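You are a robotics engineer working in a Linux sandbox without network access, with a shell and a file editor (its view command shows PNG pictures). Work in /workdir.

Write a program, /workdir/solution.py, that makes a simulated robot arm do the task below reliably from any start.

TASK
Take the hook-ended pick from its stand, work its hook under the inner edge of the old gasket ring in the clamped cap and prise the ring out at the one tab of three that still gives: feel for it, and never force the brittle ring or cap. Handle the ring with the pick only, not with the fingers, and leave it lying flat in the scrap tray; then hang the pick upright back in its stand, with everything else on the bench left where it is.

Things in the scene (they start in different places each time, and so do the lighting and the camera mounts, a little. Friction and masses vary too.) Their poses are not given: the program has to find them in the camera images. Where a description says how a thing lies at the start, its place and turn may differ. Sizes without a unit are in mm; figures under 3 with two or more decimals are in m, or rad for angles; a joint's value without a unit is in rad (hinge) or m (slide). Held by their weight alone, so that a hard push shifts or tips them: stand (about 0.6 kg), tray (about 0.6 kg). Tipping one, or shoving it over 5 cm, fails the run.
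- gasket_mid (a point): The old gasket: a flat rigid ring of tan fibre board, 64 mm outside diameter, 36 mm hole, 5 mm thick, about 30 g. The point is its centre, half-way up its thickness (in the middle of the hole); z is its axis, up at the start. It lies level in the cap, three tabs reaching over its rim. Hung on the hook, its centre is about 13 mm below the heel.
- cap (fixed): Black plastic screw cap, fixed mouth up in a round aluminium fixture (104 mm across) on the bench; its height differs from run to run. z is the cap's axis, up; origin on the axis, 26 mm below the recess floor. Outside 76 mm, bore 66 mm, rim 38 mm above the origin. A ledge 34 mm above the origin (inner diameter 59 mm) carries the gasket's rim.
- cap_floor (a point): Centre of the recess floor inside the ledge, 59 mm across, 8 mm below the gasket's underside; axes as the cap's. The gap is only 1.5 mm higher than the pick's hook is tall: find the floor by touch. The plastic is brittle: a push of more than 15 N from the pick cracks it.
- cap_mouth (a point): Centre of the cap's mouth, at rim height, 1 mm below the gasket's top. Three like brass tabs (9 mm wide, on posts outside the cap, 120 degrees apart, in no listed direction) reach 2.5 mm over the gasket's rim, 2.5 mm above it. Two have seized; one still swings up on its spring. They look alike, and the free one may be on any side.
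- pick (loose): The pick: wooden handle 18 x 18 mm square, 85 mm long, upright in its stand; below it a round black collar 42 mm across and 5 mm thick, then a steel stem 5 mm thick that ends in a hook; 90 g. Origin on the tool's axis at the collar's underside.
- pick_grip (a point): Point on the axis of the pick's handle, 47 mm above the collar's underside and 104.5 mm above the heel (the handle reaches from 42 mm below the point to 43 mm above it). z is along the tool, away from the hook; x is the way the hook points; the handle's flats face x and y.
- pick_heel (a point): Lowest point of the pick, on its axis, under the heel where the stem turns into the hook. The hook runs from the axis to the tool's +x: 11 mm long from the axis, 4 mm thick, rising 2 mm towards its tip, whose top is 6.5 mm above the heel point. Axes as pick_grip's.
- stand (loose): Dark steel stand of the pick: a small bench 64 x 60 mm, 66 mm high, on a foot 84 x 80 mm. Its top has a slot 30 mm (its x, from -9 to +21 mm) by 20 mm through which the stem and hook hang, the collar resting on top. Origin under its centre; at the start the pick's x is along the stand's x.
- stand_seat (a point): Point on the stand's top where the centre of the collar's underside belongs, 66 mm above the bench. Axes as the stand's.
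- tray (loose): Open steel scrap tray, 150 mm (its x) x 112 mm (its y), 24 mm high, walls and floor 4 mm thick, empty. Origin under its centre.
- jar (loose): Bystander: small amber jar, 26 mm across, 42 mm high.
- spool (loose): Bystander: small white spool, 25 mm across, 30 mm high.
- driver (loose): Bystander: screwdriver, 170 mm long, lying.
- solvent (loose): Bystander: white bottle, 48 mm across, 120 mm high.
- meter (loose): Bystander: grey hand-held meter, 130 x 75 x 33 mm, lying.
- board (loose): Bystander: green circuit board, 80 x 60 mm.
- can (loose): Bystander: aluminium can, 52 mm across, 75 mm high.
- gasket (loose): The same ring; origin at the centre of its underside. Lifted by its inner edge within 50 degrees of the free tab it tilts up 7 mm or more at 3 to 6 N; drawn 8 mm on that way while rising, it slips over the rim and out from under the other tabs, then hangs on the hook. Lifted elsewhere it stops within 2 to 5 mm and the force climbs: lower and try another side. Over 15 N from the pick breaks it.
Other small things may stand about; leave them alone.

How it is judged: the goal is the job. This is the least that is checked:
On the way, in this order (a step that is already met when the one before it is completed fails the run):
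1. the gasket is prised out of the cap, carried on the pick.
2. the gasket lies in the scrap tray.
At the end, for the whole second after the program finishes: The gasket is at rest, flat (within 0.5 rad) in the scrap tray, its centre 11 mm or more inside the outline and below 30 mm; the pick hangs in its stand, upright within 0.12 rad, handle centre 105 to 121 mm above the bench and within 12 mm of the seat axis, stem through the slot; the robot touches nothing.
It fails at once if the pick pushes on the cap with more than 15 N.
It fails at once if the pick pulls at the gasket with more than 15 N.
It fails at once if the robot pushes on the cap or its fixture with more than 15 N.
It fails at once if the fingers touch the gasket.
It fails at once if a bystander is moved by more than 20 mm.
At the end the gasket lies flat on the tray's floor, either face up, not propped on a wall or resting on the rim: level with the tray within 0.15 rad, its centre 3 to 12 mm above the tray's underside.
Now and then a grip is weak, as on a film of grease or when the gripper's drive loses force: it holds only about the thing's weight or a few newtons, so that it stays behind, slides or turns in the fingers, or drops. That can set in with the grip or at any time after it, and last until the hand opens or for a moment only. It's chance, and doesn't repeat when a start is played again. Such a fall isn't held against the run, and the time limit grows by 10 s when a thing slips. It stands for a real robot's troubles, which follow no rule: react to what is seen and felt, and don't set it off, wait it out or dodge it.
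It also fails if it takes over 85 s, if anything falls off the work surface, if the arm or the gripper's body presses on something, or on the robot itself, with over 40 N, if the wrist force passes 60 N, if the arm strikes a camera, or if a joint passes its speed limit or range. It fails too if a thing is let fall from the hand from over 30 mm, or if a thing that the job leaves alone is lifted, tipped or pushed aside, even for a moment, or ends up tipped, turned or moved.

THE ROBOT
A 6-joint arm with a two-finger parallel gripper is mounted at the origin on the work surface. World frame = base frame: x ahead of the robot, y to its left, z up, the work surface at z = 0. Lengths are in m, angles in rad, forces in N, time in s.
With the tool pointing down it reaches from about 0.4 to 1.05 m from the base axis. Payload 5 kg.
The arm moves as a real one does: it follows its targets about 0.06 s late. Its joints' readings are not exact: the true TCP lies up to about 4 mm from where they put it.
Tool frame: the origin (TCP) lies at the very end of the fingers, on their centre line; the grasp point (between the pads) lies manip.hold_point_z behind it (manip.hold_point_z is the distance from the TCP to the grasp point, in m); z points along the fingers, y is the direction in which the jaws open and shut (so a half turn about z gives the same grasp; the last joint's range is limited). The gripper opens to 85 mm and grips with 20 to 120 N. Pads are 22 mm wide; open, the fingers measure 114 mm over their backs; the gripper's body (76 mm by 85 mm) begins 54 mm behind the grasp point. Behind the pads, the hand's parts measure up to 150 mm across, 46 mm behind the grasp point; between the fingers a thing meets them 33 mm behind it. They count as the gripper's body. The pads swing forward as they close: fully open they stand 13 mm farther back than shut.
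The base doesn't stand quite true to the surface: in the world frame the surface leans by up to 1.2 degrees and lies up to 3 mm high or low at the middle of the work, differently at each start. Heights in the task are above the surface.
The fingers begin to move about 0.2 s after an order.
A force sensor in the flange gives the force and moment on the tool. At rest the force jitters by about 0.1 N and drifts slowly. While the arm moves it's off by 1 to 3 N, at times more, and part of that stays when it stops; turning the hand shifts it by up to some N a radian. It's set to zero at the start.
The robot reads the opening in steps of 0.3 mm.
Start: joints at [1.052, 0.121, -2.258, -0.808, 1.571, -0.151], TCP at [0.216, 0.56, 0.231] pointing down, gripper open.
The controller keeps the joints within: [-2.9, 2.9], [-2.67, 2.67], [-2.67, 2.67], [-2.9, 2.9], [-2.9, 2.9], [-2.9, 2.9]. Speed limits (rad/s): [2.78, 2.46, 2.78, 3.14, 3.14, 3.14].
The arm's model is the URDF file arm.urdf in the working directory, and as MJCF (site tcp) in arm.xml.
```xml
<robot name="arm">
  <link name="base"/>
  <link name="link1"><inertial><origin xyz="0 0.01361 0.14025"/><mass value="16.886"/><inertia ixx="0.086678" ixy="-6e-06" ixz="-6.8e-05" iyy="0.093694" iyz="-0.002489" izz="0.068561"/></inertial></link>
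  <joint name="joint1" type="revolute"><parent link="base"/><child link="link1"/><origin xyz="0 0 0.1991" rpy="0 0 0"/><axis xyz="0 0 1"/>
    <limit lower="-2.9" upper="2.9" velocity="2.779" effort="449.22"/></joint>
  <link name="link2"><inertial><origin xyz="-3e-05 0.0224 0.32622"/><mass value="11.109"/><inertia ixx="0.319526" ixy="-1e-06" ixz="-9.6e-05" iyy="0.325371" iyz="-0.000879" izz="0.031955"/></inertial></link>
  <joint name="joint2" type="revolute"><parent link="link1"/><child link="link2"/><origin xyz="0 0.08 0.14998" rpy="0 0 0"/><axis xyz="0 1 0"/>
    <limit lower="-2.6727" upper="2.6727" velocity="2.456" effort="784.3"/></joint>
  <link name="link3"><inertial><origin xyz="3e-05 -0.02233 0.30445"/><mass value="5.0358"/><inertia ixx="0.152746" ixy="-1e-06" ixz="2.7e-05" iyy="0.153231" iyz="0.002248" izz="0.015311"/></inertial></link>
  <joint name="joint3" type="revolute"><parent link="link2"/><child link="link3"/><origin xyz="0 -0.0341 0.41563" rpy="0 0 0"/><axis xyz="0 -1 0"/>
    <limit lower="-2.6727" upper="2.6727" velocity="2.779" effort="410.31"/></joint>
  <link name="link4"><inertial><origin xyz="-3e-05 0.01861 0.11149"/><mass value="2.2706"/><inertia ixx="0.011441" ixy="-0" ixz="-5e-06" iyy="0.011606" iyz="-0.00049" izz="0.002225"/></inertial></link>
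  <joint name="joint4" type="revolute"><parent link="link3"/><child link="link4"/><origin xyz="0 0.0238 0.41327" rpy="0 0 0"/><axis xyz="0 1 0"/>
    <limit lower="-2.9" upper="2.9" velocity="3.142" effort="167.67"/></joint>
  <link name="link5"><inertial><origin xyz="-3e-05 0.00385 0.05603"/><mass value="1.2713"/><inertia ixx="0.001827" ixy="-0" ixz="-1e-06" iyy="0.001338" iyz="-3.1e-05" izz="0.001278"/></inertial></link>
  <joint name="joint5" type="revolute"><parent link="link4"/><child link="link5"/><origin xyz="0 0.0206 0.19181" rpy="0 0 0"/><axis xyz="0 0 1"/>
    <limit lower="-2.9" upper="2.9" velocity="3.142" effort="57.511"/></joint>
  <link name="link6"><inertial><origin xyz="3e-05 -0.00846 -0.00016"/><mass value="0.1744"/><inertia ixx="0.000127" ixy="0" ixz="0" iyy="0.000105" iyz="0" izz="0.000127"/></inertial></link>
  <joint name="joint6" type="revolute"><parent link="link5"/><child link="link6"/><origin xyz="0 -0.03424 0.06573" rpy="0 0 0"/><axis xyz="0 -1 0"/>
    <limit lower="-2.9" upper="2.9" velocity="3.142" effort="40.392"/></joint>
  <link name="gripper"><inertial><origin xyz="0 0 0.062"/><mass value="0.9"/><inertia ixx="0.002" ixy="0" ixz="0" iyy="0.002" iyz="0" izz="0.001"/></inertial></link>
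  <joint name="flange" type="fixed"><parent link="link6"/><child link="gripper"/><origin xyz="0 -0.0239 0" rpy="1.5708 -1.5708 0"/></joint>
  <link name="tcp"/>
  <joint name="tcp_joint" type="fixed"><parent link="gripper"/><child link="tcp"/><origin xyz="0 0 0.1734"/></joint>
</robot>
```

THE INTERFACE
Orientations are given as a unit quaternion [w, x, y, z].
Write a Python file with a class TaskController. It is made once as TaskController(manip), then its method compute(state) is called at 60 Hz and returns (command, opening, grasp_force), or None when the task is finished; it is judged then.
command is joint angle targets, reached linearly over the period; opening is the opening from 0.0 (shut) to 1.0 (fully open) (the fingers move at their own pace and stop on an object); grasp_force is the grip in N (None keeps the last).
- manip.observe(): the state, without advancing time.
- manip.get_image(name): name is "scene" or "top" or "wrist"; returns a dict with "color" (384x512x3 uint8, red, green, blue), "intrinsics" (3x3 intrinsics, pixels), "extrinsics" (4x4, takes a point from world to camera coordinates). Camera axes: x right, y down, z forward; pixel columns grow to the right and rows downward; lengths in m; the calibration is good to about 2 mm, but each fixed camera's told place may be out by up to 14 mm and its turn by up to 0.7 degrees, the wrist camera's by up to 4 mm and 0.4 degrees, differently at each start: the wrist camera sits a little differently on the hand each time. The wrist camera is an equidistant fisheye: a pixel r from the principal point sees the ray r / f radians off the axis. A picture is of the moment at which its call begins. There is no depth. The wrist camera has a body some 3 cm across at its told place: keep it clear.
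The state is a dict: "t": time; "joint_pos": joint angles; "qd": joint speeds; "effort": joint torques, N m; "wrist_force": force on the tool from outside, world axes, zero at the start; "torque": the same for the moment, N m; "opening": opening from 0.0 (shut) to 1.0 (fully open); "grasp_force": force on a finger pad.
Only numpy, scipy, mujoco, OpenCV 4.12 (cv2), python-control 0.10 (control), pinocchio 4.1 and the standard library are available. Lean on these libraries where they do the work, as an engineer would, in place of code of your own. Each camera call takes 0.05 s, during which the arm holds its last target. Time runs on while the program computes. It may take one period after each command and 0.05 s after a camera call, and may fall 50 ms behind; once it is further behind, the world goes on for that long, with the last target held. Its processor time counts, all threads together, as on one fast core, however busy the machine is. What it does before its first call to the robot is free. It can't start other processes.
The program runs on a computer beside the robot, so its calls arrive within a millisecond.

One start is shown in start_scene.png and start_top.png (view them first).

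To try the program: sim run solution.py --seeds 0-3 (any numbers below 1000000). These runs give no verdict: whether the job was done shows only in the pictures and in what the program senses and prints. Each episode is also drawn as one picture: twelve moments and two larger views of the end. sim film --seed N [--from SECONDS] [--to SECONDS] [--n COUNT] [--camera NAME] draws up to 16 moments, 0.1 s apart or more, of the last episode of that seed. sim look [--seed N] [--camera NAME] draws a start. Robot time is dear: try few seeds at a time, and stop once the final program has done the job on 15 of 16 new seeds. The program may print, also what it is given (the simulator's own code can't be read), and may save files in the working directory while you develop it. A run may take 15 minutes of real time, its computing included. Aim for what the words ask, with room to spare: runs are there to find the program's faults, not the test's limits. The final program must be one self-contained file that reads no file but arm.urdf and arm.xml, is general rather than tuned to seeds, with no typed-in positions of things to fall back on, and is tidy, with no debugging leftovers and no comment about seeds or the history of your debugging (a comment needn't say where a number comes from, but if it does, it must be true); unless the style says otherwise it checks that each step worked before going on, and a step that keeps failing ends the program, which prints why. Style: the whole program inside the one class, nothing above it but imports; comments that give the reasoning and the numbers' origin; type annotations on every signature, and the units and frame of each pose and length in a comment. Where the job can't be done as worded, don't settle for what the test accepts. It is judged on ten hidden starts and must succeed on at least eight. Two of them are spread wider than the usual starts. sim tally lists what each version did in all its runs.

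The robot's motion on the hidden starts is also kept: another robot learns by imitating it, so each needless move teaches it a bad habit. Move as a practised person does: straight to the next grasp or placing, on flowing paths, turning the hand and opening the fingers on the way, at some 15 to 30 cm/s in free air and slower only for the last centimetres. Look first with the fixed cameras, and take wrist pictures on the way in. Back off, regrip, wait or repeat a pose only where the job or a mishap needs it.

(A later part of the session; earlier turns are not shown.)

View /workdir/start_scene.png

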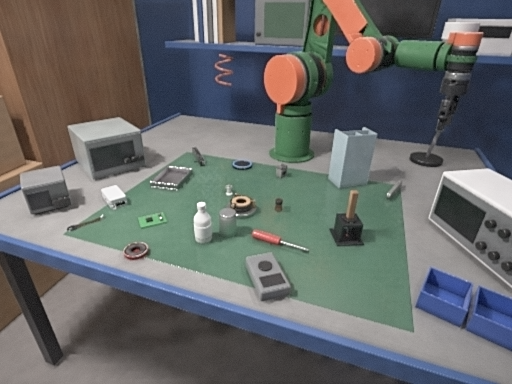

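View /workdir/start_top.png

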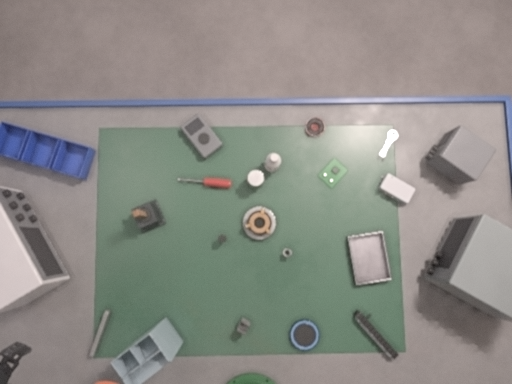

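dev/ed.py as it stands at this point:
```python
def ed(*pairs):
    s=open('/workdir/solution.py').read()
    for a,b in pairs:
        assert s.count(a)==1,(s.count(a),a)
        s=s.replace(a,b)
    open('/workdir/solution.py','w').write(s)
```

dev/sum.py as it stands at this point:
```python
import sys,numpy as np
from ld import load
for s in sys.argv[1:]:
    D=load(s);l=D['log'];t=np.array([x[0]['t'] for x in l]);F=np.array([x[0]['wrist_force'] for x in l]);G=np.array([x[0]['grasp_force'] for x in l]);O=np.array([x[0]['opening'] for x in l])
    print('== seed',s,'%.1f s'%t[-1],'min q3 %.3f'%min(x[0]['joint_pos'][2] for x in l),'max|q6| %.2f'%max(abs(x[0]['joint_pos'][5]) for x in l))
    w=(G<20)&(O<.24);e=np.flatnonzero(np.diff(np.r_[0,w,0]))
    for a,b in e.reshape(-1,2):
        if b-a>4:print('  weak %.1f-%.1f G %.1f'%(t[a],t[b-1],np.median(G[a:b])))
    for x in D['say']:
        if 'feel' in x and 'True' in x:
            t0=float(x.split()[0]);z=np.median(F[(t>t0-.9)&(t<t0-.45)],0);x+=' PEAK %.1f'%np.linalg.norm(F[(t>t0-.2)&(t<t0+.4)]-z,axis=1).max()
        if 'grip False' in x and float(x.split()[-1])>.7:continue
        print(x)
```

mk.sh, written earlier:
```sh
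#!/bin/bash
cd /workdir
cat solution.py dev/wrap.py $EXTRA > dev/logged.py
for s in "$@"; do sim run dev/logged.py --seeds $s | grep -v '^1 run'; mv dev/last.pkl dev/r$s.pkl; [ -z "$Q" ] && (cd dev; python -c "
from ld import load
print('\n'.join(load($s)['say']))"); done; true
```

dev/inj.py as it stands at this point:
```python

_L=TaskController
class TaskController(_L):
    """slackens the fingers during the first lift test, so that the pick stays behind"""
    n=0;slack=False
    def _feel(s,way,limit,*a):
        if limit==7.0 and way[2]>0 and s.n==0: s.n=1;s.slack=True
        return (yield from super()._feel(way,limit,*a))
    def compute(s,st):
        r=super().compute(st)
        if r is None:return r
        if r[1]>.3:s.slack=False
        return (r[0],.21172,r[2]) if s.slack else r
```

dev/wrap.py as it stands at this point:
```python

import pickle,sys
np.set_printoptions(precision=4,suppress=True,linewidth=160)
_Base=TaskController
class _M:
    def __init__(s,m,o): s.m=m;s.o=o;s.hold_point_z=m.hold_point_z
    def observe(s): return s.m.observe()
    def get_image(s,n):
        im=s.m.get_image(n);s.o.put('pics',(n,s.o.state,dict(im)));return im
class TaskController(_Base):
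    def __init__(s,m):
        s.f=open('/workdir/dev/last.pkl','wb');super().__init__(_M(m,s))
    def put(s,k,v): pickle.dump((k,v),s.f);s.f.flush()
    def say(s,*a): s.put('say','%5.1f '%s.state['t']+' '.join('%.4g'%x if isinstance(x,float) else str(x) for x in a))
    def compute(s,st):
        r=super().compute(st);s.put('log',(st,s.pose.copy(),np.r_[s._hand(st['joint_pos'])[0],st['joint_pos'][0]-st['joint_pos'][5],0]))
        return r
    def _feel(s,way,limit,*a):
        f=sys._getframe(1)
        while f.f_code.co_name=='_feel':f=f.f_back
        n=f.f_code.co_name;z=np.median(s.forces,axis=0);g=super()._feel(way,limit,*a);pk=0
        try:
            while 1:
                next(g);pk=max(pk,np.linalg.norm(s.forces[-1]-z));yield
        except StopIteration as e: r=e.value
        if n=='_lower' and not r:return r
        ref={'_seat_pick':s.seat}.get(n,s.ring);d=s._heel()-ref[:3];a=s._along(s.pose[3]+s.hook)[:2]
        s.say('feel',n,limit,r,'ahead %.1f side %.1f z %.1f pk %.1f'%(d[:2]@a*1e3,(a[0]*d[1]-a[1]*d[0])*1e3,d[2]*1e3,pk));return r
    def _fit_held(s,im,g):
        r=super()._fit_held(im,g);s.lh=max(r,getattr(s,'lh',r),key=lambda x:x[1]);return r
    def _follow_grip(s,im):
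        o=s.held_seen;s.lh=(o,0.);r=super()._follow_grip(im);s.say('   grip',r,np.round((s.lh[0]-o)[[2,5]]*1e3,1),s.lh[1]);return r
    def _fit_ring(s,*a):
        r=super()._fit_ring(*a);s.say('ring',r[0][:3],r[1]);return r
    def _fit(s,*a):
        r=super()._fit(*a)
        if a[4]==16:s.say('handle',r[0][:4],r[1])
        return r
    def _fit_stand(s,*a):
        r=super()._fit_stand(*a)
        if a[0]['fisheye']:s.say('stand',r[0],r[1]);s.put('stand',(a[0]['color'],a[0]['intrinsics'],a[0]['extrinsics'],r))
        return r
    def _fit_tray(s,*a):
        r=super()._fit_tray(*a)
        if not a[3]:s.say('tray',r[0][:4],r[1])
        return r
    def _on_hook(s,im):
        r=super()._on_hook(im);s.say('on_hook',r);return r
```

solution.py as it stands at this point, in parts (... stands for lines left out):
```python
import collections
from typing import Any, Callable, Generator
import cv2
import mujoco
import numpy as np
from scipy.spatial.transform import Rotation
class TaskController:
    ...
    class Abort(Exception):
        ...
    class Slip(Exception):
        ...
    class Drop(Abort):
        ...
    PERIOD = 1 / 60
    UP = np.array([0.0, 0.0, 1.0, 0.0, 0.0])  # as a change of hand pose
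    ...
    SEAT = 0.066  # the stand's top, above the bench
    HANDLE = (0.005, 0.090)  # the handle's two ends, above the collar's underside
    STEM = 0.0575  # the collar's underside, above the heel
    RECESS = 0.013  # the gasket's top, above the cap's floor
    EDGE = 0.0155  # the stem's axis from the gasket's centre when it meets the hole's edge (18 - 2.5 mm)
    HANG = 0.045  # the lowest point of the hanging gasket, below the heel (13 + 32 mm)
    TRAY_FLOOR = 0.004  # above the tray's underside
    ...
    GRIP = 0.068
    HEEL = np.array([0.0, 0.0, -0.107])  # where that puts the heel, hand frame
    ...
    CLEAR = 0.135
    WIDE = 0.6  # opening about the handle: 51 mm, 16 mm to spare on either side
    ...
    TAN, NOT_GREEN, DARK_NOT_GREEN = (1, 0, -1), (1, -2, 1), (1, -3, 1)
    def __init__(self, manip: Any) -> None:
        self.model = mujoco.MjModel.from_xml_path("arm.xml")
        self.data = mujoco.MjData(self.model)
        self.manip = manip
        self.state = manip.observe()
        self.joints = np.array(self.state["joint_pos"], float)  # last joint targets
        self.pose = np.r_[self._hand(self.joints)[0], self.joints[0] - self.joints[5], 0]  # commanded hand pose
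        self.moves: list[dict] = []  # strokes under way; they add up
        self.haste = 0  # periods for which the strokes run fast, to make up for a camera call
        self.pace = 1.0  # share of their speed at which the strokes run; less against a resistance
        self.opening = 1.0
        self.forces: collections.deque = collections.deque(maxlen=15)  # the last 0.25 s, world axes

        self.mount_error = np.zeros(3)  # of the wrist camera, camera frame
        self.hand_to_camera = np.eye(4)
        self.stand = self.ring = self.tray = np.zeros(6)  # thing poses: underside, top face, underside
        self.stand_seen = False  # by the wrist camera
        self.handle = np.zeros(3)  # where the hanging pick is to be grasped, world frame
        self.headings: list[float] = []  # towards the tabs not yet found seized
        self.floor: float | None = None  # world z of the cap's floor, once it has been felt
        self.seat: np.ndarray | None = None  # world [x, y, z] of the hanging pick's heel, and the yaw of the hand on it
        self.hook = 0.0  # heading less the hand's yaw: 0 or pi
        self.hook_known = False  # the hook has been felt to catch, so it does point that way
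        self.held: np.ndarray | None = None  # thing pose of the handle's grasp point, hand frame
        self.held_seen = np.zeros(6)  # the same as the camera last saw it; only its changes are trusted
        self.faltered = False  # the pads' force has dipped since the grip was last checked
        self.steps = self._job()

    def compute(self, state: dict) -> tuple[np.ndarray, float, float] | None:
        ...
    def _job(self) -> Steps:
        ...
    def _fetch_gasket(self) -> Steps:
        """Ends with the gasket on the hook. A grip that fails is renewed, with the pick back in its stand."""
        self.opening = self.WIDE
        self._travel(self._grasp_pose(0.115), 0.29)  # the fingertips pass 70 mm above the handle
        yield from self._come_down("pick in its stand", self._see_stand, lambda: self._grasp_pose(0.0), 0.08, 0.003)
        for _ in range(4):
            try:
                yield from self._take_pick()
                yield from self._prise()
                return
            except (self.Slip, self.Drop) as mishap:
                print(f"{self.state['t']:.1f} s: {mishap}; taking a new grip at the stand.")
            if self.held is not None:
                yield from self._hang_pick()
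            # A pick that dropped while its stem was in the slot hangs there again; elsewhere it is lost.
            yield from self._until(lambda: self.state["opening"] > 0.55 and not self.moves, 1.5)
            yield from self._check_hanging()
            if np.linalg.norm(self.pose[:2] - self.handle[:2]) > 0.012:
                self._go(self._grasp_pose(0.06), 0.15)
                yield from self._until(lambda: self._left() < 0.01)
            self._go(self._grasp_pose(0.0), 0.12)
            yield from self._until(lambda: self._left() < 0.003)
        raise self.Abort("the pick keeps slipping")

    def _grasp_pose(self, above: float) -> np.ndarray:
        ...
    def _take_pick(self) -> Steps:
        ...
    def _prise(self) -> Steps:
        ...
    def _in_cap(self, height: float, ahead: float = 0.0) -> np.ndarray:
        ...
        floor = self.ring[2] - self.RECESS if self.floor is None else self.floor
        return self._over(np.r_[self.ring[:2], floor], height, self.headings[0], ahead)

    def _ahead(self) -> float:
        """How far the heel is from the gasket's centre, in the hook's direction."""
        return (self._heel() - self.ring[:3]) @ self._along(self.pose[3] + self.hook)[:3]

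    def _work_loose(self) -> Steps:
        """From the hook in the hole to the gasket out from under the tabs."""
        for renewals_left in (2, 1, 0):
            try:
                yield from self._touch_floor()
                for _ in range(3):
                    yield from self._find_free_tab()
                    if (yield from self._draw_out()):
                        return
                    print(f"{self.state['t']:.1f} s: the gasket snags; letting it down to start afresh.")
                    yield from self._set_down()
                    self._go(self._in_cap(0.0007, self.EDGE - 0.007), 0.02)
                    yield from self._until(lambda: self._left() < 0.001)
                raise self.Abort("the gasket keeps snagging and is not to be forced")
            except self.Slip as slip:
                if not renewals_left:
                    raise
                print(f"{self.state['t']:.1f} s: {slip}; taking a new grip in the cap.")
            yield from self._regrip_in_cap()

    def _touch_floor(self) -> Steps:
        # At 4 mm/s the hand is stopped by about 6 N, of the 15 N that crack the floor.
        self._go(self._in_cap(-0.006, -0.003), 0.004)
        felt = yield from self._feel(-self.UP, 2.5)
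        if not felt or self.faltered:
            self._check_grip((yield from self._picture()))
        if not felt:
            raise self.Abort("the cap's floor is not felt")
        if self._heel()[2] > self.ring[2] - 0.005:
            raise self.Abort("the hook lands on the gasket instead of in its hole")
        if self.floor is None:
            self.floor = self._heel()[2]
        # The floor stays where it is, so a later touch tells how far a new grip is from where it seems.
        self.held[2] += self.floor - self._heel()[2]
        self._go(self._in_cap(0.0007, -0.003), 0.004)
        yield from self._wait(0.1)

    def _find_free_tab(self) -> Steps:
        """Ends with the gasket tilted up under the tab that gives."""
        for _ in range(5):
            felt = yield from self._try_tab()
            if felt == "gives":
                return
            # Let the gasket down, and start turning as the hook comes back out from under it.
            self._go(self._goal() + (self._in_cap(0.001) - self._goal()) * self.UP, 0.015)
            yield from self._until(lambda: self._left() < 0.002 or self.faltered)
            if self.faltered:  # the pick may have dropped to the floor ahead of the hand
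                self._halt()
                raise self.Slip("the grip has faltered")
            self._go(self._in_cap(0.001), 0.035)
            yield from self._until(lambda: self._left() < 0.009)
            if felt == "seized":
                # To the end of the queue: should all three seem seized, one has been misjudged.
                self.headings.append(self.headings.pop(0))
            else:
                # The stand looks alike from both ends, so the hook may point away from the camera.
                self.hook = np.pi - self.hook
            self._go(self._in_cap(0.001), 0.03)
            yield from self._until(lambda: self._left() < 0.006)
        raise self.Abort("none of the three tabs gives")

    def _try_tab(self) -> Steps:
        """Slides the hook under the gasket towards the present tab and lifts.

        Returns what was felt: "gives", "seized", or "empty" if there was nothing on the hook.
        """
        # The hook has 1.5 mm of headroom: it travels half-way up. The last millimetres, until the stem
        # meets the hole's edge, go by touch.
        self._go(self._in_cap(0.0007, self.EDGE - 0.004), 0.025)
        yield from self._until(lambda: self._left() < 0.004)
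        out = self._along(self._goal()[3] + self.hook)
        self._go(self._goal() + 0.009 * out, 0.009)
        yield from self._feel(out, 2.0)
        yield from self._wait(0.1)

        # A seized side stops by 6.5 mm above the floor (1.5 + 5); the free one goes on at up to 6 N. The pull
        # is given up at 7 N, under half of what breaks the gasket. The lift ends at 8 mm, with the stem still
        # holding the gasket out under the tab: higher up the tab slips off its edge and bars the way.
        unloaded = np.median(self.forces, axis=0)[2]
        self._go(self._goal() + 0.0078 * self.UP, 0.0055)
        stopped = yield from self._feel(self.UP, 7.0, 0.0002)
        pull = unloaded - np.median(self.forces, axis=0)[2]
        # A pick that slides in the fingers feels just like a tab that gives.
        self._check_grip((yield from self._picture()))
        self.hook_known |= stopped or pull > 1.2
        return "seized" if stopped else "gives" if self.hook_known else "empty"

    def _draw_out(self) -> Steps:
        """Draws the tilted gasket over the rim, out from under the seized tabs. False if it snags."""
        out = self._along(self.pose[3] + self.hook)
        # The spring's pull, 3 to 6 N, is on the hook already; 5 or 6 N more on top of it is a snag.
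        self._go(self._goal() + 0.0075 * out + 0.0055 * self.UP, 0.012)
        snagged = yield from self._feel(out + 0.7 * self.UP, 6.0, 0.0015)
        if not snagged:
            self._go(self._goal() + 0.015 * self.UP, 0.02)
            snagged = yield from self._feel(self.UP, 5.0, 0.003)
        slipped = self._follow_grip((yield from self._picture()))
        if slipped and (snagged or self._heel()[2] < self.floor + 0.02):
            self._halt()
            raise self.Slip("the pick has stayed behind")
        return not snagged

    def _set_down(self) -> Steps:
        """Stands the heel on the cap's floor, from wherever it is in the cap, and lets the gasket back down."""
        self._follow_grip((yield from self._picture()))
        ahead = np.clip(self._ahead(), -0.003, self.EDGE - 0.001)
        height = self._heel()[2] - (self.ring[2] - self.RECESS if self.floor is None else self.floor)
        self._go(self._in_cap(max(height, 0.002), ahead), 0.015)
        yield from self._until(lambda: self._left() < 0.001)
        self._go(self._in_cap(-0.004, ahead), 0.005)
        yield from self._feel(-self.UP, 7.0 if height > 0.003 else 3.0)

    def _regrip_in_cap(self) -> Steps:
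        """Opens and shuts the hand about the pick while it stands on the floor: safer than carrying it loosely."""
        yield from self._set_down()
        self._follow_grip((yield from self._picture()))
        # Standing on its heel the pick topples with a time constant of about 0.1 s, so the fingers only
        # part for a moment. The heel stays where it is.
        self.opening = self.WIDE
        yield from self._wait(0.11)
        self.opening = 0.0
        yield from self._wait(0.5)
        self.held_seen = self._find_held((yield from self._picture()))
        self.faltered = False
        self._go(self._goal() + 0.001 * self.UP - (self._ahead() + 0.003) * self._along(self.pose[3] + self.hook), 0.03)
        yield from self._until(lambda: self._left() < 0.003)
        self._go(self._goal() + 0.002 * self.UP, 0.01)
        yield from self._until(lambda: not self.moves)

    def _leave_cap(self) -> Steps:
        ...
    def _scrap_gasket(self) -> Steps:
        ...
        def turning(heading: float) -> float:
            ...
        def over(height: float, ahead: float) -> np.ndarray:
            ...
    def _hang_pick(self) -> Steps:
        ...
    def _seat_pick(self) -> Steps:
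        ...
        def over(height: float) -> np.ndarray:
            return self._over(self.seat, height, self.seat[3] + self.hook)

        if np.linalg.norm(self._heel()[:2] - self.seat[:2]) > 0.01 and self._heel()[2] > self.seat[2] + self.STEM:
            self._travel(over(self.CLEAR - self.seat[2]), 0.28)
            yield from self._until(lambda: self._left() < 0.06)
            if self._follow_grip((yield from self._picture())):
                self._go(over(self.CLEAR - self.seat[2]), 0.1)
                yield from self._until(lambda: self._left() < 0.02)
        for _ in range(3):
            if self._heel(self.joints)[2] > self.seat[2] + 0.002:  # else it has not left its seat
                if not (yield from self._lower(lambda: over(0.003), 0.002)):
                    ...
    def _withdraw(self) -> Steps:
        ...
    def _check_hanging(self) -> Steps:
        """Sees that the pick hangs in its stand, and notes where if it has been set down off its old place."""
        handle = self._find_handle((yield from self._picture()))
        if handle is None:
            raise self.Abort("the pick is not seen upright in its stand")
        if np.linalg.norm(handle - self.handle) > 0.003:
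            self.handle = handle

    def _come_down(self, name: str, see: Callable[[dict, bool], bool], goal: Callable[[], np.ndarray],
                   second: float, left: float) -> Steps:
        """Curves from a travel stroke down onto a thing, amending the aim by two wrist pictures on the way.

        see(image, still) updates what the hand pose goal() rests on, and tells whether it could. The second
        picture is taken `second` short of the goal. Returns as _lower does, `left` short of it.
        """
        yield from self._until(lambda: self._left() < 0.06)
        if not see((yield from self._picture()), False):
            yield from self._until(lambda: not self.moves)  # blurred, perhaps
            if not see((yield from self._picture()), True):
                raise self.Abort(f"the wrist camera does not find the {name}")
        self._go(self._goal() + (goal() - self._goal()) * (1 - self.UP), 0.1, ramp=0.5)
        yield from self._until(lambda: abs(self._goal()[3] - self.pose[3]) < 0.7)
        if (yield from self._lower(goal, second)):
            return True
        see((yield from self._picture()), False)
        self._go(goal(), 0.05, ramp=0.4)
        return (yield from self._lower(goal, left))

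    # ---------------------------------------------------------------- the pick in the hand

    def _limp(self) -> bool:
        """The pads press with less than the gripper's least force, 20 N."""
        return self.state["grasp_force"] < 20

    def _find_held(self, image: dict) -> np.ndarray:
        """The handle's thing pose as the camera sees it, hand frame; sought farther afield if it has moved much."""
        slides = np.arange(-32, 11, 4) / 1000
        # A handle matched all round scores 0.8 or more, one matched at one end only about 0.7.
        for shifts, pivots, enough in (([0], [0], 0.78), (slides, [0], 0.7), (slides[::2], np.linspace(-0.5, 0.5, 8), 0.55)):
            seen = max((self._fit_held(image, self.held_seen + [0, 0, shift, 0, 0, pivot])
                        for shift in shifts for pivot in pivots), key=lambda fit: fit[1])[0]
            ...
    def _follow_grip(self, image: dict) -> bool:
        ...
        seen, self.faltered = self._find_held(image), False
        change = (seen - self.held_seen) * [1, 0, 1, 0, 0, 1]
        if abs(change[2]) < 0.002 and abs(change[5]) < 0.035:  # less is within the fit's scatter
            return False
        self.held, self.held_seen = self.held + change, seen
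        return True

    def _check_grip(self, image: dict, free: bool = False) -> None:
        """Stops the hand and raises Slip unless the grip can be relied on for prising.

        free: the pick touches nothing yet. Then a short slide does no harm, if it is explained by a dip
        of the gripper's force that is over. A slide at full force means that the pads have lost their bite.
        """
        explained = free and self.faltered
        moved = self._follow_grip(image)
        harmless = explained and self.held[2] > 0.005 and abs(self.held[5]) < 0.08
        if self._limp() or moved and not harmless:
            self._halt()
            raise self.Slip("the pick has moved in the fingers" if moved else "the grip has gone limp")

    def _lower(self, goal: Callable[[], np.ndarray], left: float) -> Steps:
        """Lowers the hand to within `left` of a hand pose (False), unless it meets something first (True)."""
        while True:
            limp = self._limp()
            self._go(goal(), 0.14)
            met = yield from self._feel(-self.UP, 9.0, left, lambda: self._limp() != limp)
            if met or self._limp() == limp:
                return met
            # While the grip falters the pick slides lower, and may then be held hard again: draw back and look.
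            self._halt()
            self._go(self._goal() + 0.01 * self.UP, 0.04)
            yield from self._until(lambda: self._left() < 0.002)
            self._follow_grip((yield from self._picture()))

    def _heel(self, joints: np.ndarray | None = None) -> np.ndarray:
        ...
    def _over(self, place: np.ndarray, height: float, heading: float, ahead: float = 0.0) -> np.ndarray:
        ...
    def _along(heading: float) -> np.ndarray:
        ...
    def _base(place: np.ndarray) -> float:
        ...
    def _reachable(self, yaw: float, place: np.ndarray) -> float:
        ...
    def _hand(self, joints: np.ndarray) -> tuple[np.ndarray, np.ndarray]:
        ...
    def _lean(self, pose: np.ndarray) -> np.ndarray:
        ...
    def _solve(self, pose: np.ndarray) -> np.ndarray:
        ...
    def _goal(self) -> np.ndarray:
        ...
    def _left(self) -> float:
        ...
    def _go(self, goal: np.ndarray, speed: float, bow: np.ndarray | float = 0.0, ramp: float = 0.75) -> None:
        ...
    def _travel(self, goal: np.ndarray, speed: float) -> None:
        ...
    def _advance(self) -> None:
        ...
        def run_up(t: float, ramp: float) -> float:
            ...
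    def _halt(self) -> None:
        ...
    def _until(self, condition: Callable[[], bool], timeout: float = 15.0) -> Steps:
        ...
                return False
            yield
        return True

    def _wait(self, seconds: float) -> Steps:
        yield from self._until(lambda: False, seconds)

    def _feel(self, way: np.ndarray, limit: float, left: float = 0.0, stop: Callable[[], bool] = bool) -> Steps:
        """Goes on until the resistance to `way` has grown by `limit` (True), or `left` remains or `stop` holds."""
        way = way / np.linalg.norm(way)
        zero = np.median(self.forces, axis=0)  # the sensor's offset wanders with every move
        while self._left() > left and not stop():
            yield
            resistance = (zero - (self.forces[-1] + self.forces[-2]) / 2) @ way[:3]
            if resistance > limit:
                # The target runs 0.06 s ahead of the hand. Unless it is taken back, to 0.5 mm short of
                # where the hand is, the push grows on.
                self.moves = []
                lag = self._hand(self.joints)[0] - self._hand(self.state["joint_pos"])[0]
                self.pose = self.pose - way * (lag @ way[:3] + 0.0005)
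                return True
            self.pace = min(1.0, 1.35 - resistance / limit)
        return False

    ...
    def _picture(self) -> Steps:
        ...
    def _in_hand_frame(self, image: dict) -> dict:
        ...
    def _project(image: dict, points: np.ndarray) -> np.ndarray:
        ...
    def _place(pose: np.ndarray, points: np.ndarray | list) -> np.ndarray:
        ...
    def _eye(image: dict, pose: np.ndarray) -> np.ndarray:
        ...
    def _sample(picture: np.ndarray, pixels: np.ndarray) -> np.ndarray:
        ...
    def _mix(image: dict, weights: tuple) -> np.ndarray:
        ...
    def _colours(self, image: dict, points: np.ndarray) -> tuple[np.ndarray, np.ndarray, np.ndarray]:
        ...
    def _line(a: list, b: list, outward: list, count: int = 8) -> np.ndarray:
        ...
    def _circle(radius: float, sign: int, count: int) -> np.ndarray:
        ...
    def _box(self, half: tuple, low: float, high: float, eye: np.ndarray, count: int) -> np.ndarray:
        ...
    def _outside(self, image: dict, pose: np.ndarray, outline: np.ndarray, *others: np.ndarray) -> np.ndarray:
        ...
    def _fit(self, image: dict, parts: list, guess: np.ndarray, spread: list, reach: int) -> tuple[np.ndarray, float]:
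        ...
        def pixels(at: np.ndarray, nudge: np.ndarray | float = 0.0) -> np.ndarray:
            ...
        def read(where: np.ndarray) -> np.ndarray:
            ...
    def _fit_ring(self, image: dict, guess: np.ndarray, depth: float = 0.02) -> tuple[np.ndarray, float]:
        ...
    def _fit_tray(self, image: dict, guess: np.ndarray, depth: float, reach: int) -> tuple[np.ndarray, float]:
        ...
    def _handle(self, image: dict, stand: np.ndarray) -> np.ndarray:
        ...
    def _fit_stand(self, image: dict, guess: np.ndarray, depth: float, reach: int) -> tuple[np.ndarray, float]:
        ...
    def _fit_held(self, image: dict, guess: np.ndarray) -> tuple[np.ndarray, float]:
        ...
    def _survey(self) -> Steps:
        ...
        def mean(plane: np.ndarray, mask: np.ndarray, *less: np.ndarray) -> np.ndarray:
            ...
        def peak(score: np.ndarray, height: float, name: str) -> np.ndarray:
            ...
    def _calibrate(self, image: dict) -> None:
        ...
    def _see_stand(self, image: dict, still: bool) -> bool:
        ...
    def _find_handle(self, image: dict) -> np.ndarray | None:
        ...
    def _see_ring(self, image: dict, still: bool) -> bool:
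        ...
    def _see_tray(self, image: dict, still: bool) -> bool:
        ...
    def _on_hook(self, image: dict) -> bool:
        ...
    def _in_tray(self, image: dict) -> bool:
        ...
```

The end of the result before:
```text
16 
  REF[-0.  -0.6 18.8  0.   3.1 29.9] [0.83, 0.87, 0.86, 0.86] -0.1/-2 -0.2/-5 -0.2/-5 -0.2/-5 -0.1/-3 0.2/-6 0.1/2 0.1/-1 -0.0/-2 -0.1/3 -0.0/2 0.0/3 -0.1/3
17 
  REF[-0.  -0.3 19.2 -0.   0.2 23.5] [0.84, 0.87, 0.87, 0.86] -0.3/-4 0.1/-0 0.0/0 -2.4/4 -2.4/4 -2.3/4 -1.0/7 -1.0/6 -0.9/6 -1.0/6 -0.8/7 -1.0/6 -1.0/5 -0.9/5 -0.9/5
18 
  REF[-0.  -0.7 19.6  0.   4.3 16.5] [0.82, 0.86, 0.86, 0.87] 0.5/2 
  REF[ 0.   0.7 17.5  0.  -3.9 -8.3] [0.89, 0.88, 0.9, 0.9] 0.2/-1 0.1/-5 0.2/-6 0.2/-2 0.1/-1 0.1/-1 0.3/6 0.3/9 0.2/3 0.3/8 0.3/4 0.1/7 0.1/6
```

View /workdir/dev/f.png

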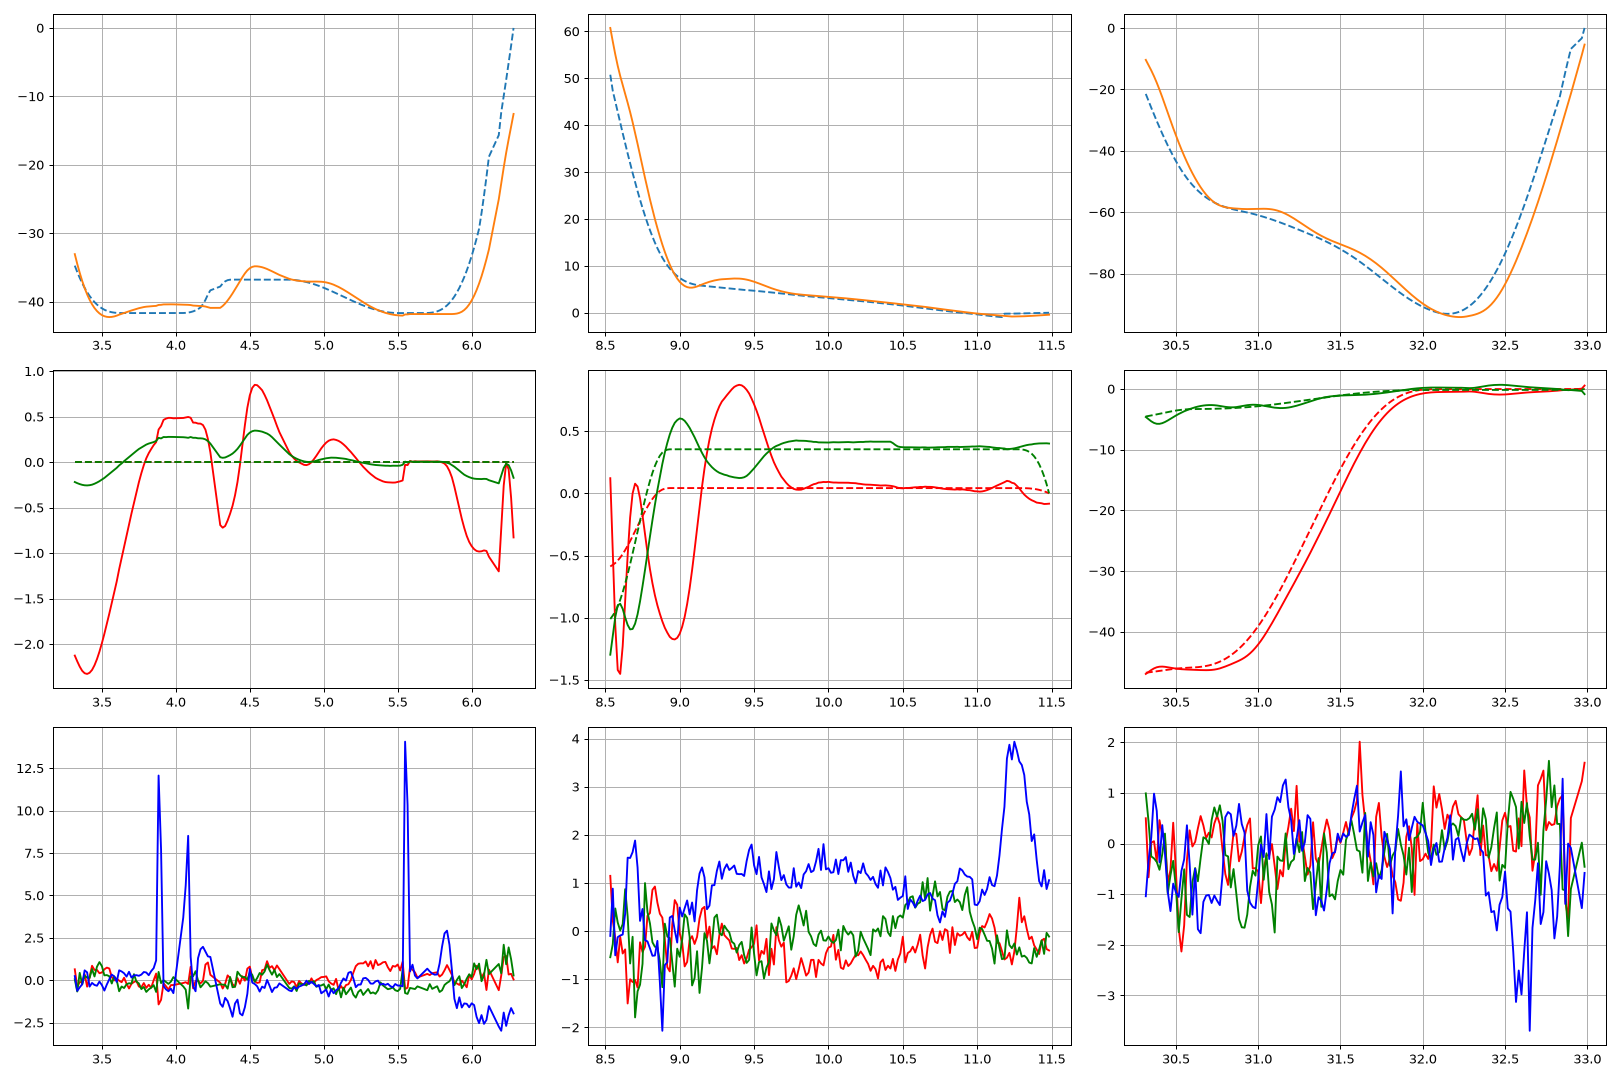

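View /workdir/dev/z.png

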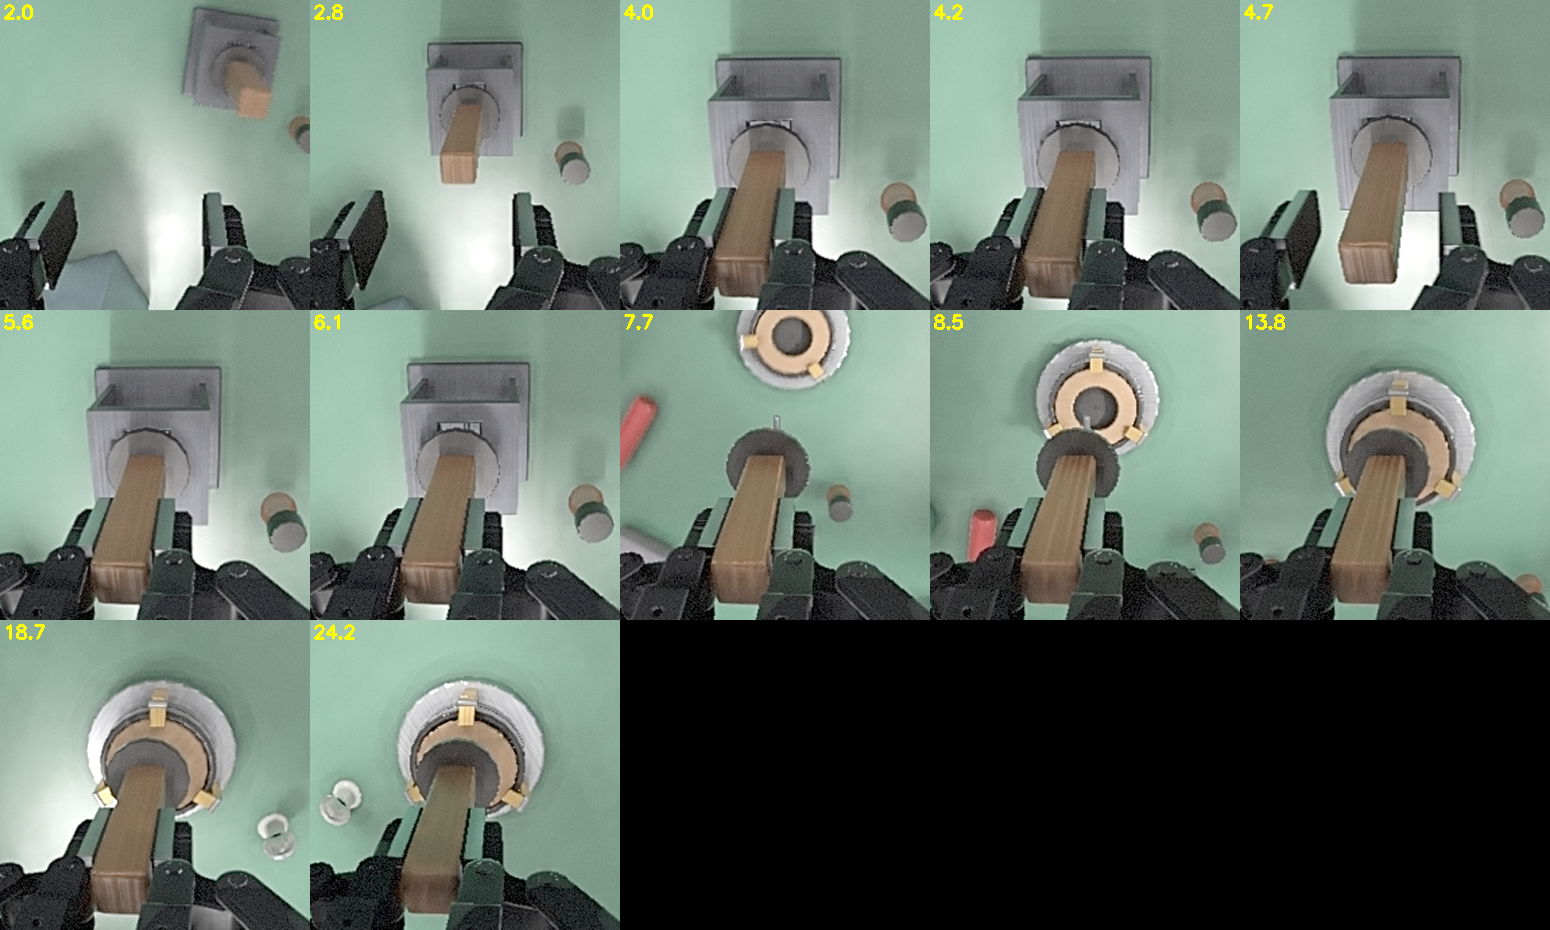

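```bash
cd /workdir; python - <<'E'
import sys;sys.path.insert(0,'dev')
from ed import ed
s=open('solution.py').read()
def between(a,b): return s[s.index(a):s.index(b)]
ed((between('    def _work_loose(','    def _draw_out('),'''    def _work_loose(self) -> Steps:
        """From the hook in the hole to the gasket out from under the tabs."""
        for renewals_left in (2, 1, 0):
            try:
                yield from self._find_floor()
                for _ in range(3):
                    yield from self._find_free_tab()
                    if (yield from self._draw_out()):
                        return
                    print(f"{self.state['t']:.1f} s: the gasket snags; letting it down to start afresh.")
                    yield from self._set_down()
                    self._go(self._in_cap(0.0007, self.EDGE - 0.007), 0.02)
                    yield from self._until(lambda: self._left() < 0.001)
                raise self.Abort("the gasket keeps snagging and is not to be forced")
            except self.Slip as slip:
                if not renewals_left:
                    raise
                print(f"{self.state['t']:.1f} s: {slip}; taking a new grip in the cap.")
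            yield from self._regrip_in_cap()

    def _find_floor(self) -> Steps:
        """Creeps down in the middle of the hole until the floor is felt."""
        # At 4 mm/s the hand is stopped by about 5 N, of the 15 N that crack the floor.
        self._go(self._in_cap(-0.006, -0.003), 0.004)
        self.unloaded = self._force()
        if not (yield from self._feel(-self.UP, 2.5)):
            self._check_grip((yield from self._picture()), False)
            raise self.Abort("the cap's floor is not felt")
        if self._heel()[2] > self.ring[2] - 0.005:
            raise self.Abort("the hook lands on the gasket instead of in its hole")
        if self.floor is None:
            self.floor = self._heel()[2]
        yield from self._leave_floor(0.0)

    def _leave_floor(self, doubt: float) -> Steps:
        """Notes a touch of the floor, whose height may be out by `doubt` here, and rises clear of it."""
        # The floor stays where it is, so a touch tells how far the pick has slid in the fingers.
        slide = self._heel()[2] - self.floor
        self.held[2] -= slide - np.clip(slide, -doubt, doubt)
        if self.faltered or abs(slide) > 0.001:
            self.held_seen, self.faltered = self._find_held((yield from self._picture())), False
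        # The hook has 1.5 mm of headroom under the gasket: it travels half-way up.
        self._go(self._goal() + (self._in_cap(0.0007) - self._goal()) * self.UP, 0.004)
        yield from self._wait(0.1)

    def _find_free_tab(self) -> Steps:
        """Ends with the gasket tilted up under the tab that gives."""
        for _ in range(5):
            felt = yield from self._try_tab()
            if felt == "gives":
                return
            # Down again by touch, in case the pull has drawn the pick out of the fingers a little.
            self._go(self._goal() + (self._in_cap(-0.0015) - self._goal()) * self.UP, 0.006)
            if not (yield from self._feel(-self.UP, 3.0, zero=self.unloaded)):
                raise self.Slip("the pick gives way on the floor")
            yield from self._leave_floor(0.0004)  # a lean of 1.2 degrees over the 18 mm from the first touch
            # The hand starts to turn as the hook comes back out from under the gasket.
            self._go(self._in_cap(0.0008), 0.035)
            yield from self._until(lambda: self._left() < 0.01)
            if felt == "seized":
                # To the end of the queue: should all three seem seized, one has been misjudged.
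                self.headings.append(self.headings.pop(0))
            else:
                # The stand looks alike from both ends, so the hook may point away from the camera.
                self.hook = np.pi - self.hook
            self._go(self._in_cap(0.0008), 0.03)
            yield from self._until(lambda: self._left() < 0.012)
        raise self.Abort("none of the three tabs gives")

    def _try_tab(self) -> Steps:
        """Slides the hook under the gasket towards the present tab and lifts.

        Returns what was felt: "gives", "seized", or "empty" if there was nothing on the hook.
        """
        self._go(self._in_cap(0.0007, self.EDGE - 0.004), 0.025)
        yield from self._until(lambda: self._left() < 0.004)
        # The last millimetres, until the stem meets the hole's edge, go by touch.
        out = self._along(self._goal()[3] + self.hook)
        self._go(self._goal() + 0.0105 * out, 0.009)
        yield from self._feel(out, 2.0)
        yield from self._wait(0.1)

        # A seized side stops by 6.5 mm above the floor (1.5 + 5); the free one goes on at up to 6 N. The pull
        # is given up at 7 N, under half of what breaks the gasket. The lift ends at 8.5 mm, with the stem still
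        # holding the gasket out under the tab: higher up the tab slips off its edge and bars the way.
        self.unloaded = self._force()
        for _ in range(3):
            self._go(self._goal() + (self._in_cap(0.0085) - self._goal()) * self.UP, 0.0055)
            stopped = yield from self._feel(self.UP, 7.0, 0.0002, zero=self.unloaded)
            pull = (self.unloaded - self._force())[2]
            # A pick that slides in the fingers feels just like a tab that gives.
            if not self._check_grip((yield from self._picture()), True) or stopped:
                self.hook_known |= stopped or pull > 1.2
                return "seized" if stopped else "gives" if self.hook_known else "empty"
        raise self.Slip("the pick keeps sliding")

'''),
(between('''        self._go(self._in_cap(-0.004, ahead), 0.005)''','    def _regrip_in_cap('),'''        self._go(self._in_cap(-0.004, ahead), 0.005)
        yield from self._feel(-self.UP, 4.0, zero=self.unloaded)

'''),
(between('    def _check_grip(','    def _lower('),'''    def _check_grip(self, image: dict, lenient: bool) -> bool:
        """Stops the hand and raises Slip unless the grip can be relied on for prising. True if the pick has moved.

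        lenient: put up with a short slide, if it is explained by a dip of the gripper's force that is over.
        A slide at full force means that the pads have lost their bite.
        """
        explained = lenient and self.faltered
        moved = self._follow_grip(image)
        harmless = explained and self.held[2] > 0.003 and abs(self.held[5]) < 0.08  # 25 mm of pad still bear
        if self._limp() or moved and not harmless:
            self._halt()
            raise self.Slip("the pick has moved in the fingers" if moved else "the grip has gone limp")
        return moved

'''),
('lambda: self._limp() != limp)','stop=lambda: self._limp() != limp)'),
(between('    def _feel(','        while self._left() > left and'),'''    def _force(self) -> np.ndarray:
        """The steady reading of the wrist force, world axes. Its offset wanders, so only differences count."""
        return np.median(self.forces, axis=0)

    def _feel(self, way: np.ndarray, limit: float, left: float = 0.0, zero: np.ndarray | None = None,
              stop: Callable[[], bool] = lambda: False) -> Steps:
        """Lets the strokes run until `left` remains or `stop` holds (False), or until they are resisted (True).

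        The resistance is the force against `way`, counted from the reading `zero` or from the present one.
        The strokes slow down as it nears `limit`.
        """
        way = way / np.linalg.norm(way)
        zero = self._force() if zero is None else zero
'''),
('''
        self.mount_error = np.zeros(3)''','''        self.unloaded = np.zeros(3)  # the reading in the cap, at the hand's present yaw, with nothing on the hook

        self.mount_error = np.zeros(3)'''),
('''            self._go(self._in_cap(0.0008), 0.03)
            yield from self._until(lambda: self._left() < 0.012)
''','''            self._go(self._in_cap(0.0008), 0.03)
            yield from self._until(lambda: self._left() < 0.012)
'''),
('''        yield from self._until(lambda: self._left() < 0.004)
        # The last''','''        yield from self._until(lambda: self._left() < 0.004)
        self.unloaded = self._force()
        # The last'''),
('''                yield from self._until(lambda: self._left() < 0.02)
        for _ in range(3):''','''                yield from self._until(lambda: self._left() < 0.02)
        else:
            yield from self._until(lambda: not self.moves)
        for _ in range(3):'''),
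(between('    def _come_down(','    # ---------------------------------------------------------------- the pick in'),'''    def _come_down(self, name: str, see: Callable[[dict, bool], bool], goal: Callable[[], np.ndarray],
                   second: float, left: float, insist: bool = False) -> Steps:
        """Curves from a travel stroke down onto a thing, amending the aim by two wrist pictures on the way.

        see(image, still) updates what the hand pose goal() rests on, and tells whether it could. The second
        picture, `second` short of the goal, has to serve; the first only with `insist`.
        Returns as _lower does, `left` short of the goal.
        """
        def look_at_rest() -> TaskController.Steps:
            yield from self._until(lambda: not self.moves)
            if not see((yield from self._picture()), True):
                raise self.Abort(f"the wrist camera does not find the {name}")

        yield from self._until(lambda: self._left() < 0.06)
        if not see((yield from self._picture()), False) and insist:
            yield from look_at_rest()
        self._go(self._goal() + (goal() - self._goal()) * (1 - self.UP), 0.1, ramp=0.5)
        yield from self._until(lambda: abs(self._goal()[3] - self.pose[3]) < 0.7)
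        if (yield from self._lower(goal, second)):
            return True
        if see((yield from self._picture()), False):
            self._go(goal(), 0.05, ramp=0.4)
        else:
            self._halt()
            yield from look_at_rest()
        return (yield from self._lower(goal, left))

'''),
('''        yield from self._come_down("pick in its stand", self._see_stand, lambda: self._grasp_pose(0.0), 0.08, 0.003)
''','''        yield from self._come_down("stand", self._see_stand, lambda: self._grasp_pose(0.0), 0.08, 0.003, insist=True)
'''),
)
s=open('dev/wrap.py').read()
s=s.replace("limit,*a):","limit,*a,**k):").replace("limit,*a);","limit,*a,**k);")
open('dev/wrap.py','w').write(s)
s=open('dev/inj.py').read()
s=s.replace("limit,*a)","limit,*a,**k)")
open('dev/inj.py','w').write(s)
s=open('dev/sum.py').read()
s=s.replace("        print(x)","        if x.split()[1] in('stand','tray','handle','ring') and (float(x.split()[-1])>.62 or x.split()[0]=='0.0'):continue\n        print(x)")
open('dev/sum.py','w').write(s)
E
Q=1 dev/mk.sh 19 20 21 22; python dev/sum.py 19 20 21 22
```

```text
seed 19: ran (33.43 s)
  peaks (forces smoothed over 0.04 s; joint_speed as a share of its limit): {'wrist_N': 10.13, 'joint_speed': 0.69}
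seed 19 drawn, picture: /workdir/pics/film_42_19.png
seed 20: ran (34.12 s)
  peaks (forces smoothed over 0.04 s; joint_speed as a share of its limit): {'wrist_N': 16.63, 'joint_speed': 0.61}
seed 20 drawn, picture: /workdir/pics/film_43_20.png
seed 21: ran (38.06 s, 0.07 s of it while the program computed)
  peaks (forces smoothed over 0.04 s; joint_speed as a share of its limit): {'wrist_N': 8.88, 'joint_speed': 0.71}
seed 21 drawn, picture: /workdir/pics/film_44_21.png
seed 22: ran (35.25 s)
  peaks (forces smoothed over 0.04 s; joint_speed as a share of its limit): {'wrist_N': 10.12, 'joint_speed': 0.57}
seed 22 drawn, picture: /workdir/pics/film_45_22.png
== seed 19 32.1 s min q3 -2.639 max|q6| 1.33
  8.5 feel _find_floor 2.5 True ahead -3.0 side 0.0 z -10.1 pk 3.0 PEAK 5.0
 10.2 feel _try_tab 2 True ahead 16.6 side 0.1 z -9.4 pk 2.4 PEAK 4.2
 11.7 feel _try_tab 7 True ahead 16.0 side 0.4 z -3.8 pk 7.4 PEAK 8.8
 12.8 feel _find_free_tab 3 True ahead 16.1 side 0.2 z -9.8 pk 6.3 PEAK 6.3
 16.6 feel _try_tab 2 True ahead 16.9 side -0.1 z -9.4 pk 2.2 PEAK 2.6
 18.4 feel _try_tab 7 False ahead 16.5 side -0.1 z -1.9 pk 4.9
 19.4 feel _draw_out 6 False ahead 22.4 side -0.2 z 2.8 pk 5.7
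 20.4 feel _draw_out 5 False ahead 24.5 side 0.3 z 15.7 pk 5.4
 21.6 ring [ 0.4315 -0.046   0.0369] 0.1897
 21.6 on_hook True
 25.4 feel _scrap_gasket 6 False ahead 102.5 side -164.8 z -23.7 pk 2.3
 30.7 feel _seat_pick 2.5 True ahead -0.4 side -0.5 z 0.0 pk 1.4 PEAK 6.3
== seed 20 32.8 s min q3 -2.639 max|q6| 2.41
  9.1 feel _find_floor 2.5 True ahead -3.1 side 0.1 z -11.6 pk 2.9 PEAK 5.2
 10.8 feel _try_tab 2 True ahead 15.7 side 0.0 z -10.9 pk 2.1 PEAK 1.9
 12.0 feel _try_tab 7 True ahead 15.4 side -0.3 z -6.0 pk 7.4 PEAK 10.3
 13.2 feel _find_free_tab 3 True ahead 14.7 side 0.5 z -11.6 pk 6.9 PEAK 9.8
 16.6 feel _try_tab 2 True ahead 13.8 side 0.0 z -11.0 pk 2.3 PEAK 3.6
 18.4 feel _try_tab 7 False ahead 12.8 side -0.3 z -3.7 pk 5.5
 19.4 feel _draw_out 6 False ahead 19.2 side -0.1 z 1.2 pk 5.1
 20.4 feel _draw_out 5 False ahead 21.5 side 0.2 z 14.2 pk 5.0
 21.6 ring [ 0.5141 -0.0212  0.033 ] 0.2835
 21.6 on_hook True
 26.2 feel _scrap_gasket 6 False ahead 43.4 side -336.3 z -17.7 pk 2.0
 31.4 feel _seat_pick 2.5 True ahead -0.1 side -0.1 z 0.0 pk 4.4 PEAK 9.8
== seed 21 36.7 s min q3 -2.597 max|q6| 1.29
  7.8 ring [ 0.6318 -0.049   0.0507] 0.502
 10.7 feel _find_floor 2.5 True ahead -3.0 side 0.1 z -11.8 pk 2.9 PEAK 4.2
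 12.8 feel _try_tab 2 True ahead 19.7 side -0.0 z -11.1 pk 2.2 PEAK 3.1
 14.2 feel _try_tab 7 True ahead 19.0 side -0.5 z -5.9 pk 7.9 PEAK 7.8
 15.5 feel _find_free_tab 3 True ahead 19.5 side 0.8 z -11.8 pk 7.1 PEAK 7.5
 19.5 feel _try_tab 2 True ahead 18.7 side 0.0 z -11.2 pk 2.3 PEAK 4.5
 21.4 feel _try_tab 7 False ahead 17.8 side 0.5 z -3.9 pk 6.0
 22.5 feel _draw_out 6 False ahead 24.2 side 0.0 z 1.1 pk 4.5
 23.4 feel _draw_out 5 False ahead 26.2 side -0.3 z 14.1 pk 5.6
 24.6 ring [ 0.6142 -0.0388  0.0339] 0.261
 24.6 on_hook True
 29.7 feel _scrap_gasket 6 False ahead -185.3 side 349.8 z -26.6 pk 1.9
 35.4 feel _seat_pick 2.5 True ahead -0.1 side 0.5 z -0.1 pk 1.8 PEAK 5.4
 36.7 handle [ 0.5195 -0.327  -0.0019  0.3478] 0.6036
== seed 22 33.9 s min q3 -2.597 max|q6| 2.16
  weak 9.4-9.9 G 8.1
  3.1 stand [ 0.5306 -0.1662 -0.0145 -0.9947  0.0055  0.0023] 0.6169
  9.9 feel _find_floor 2.5 True ahead -3.1 side -0.2 z -11.8 pk 2.0 PEAK 8.8
 12.0 feel _try_tab 2 True ahead 18.8 side -0.1 z -11.0 pk 2.5 PEAK 3.3
 13.3 feel _try_tab 7 True ahead 18.6 side 0.3 z -5.9 pk 7.1 PEAK 10.0
 14.6 feel _find_free_tab 3 True ahead 18.0 side -0.6 z -11.6 pk 7.0 PEAK 7.3
 18.6 feel _try_tab 2 True ahead 18.7 side -0.1 z -11.2 pk 2.7 PEAK 3.5
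 20.5 feel _try_tab 7 False ahead 17.8 side 0.0 z -3.8 pk 5.6
 21.4 feel _draw_out 6 False ahead 24.1 side -0.2 z 1.0 pk 4.6
 22.4 feel _draw_out 5 False ahead 26.5 side -0.0 z 14.2 pk 4.1
 23.6 ring [ 0.5049 -0.0093  0.0476] 0.1984
 23.6 on_hook True
 27.8 feel _scrap_gasket 6 False ahead -7.6 side 214.9 z -20.1 pk 1.9
 32.5 feel _seat_pick 2.5 True ahead 0.0 side 0.2 z -0.2 pk 4.4 PEAK 11.7
```

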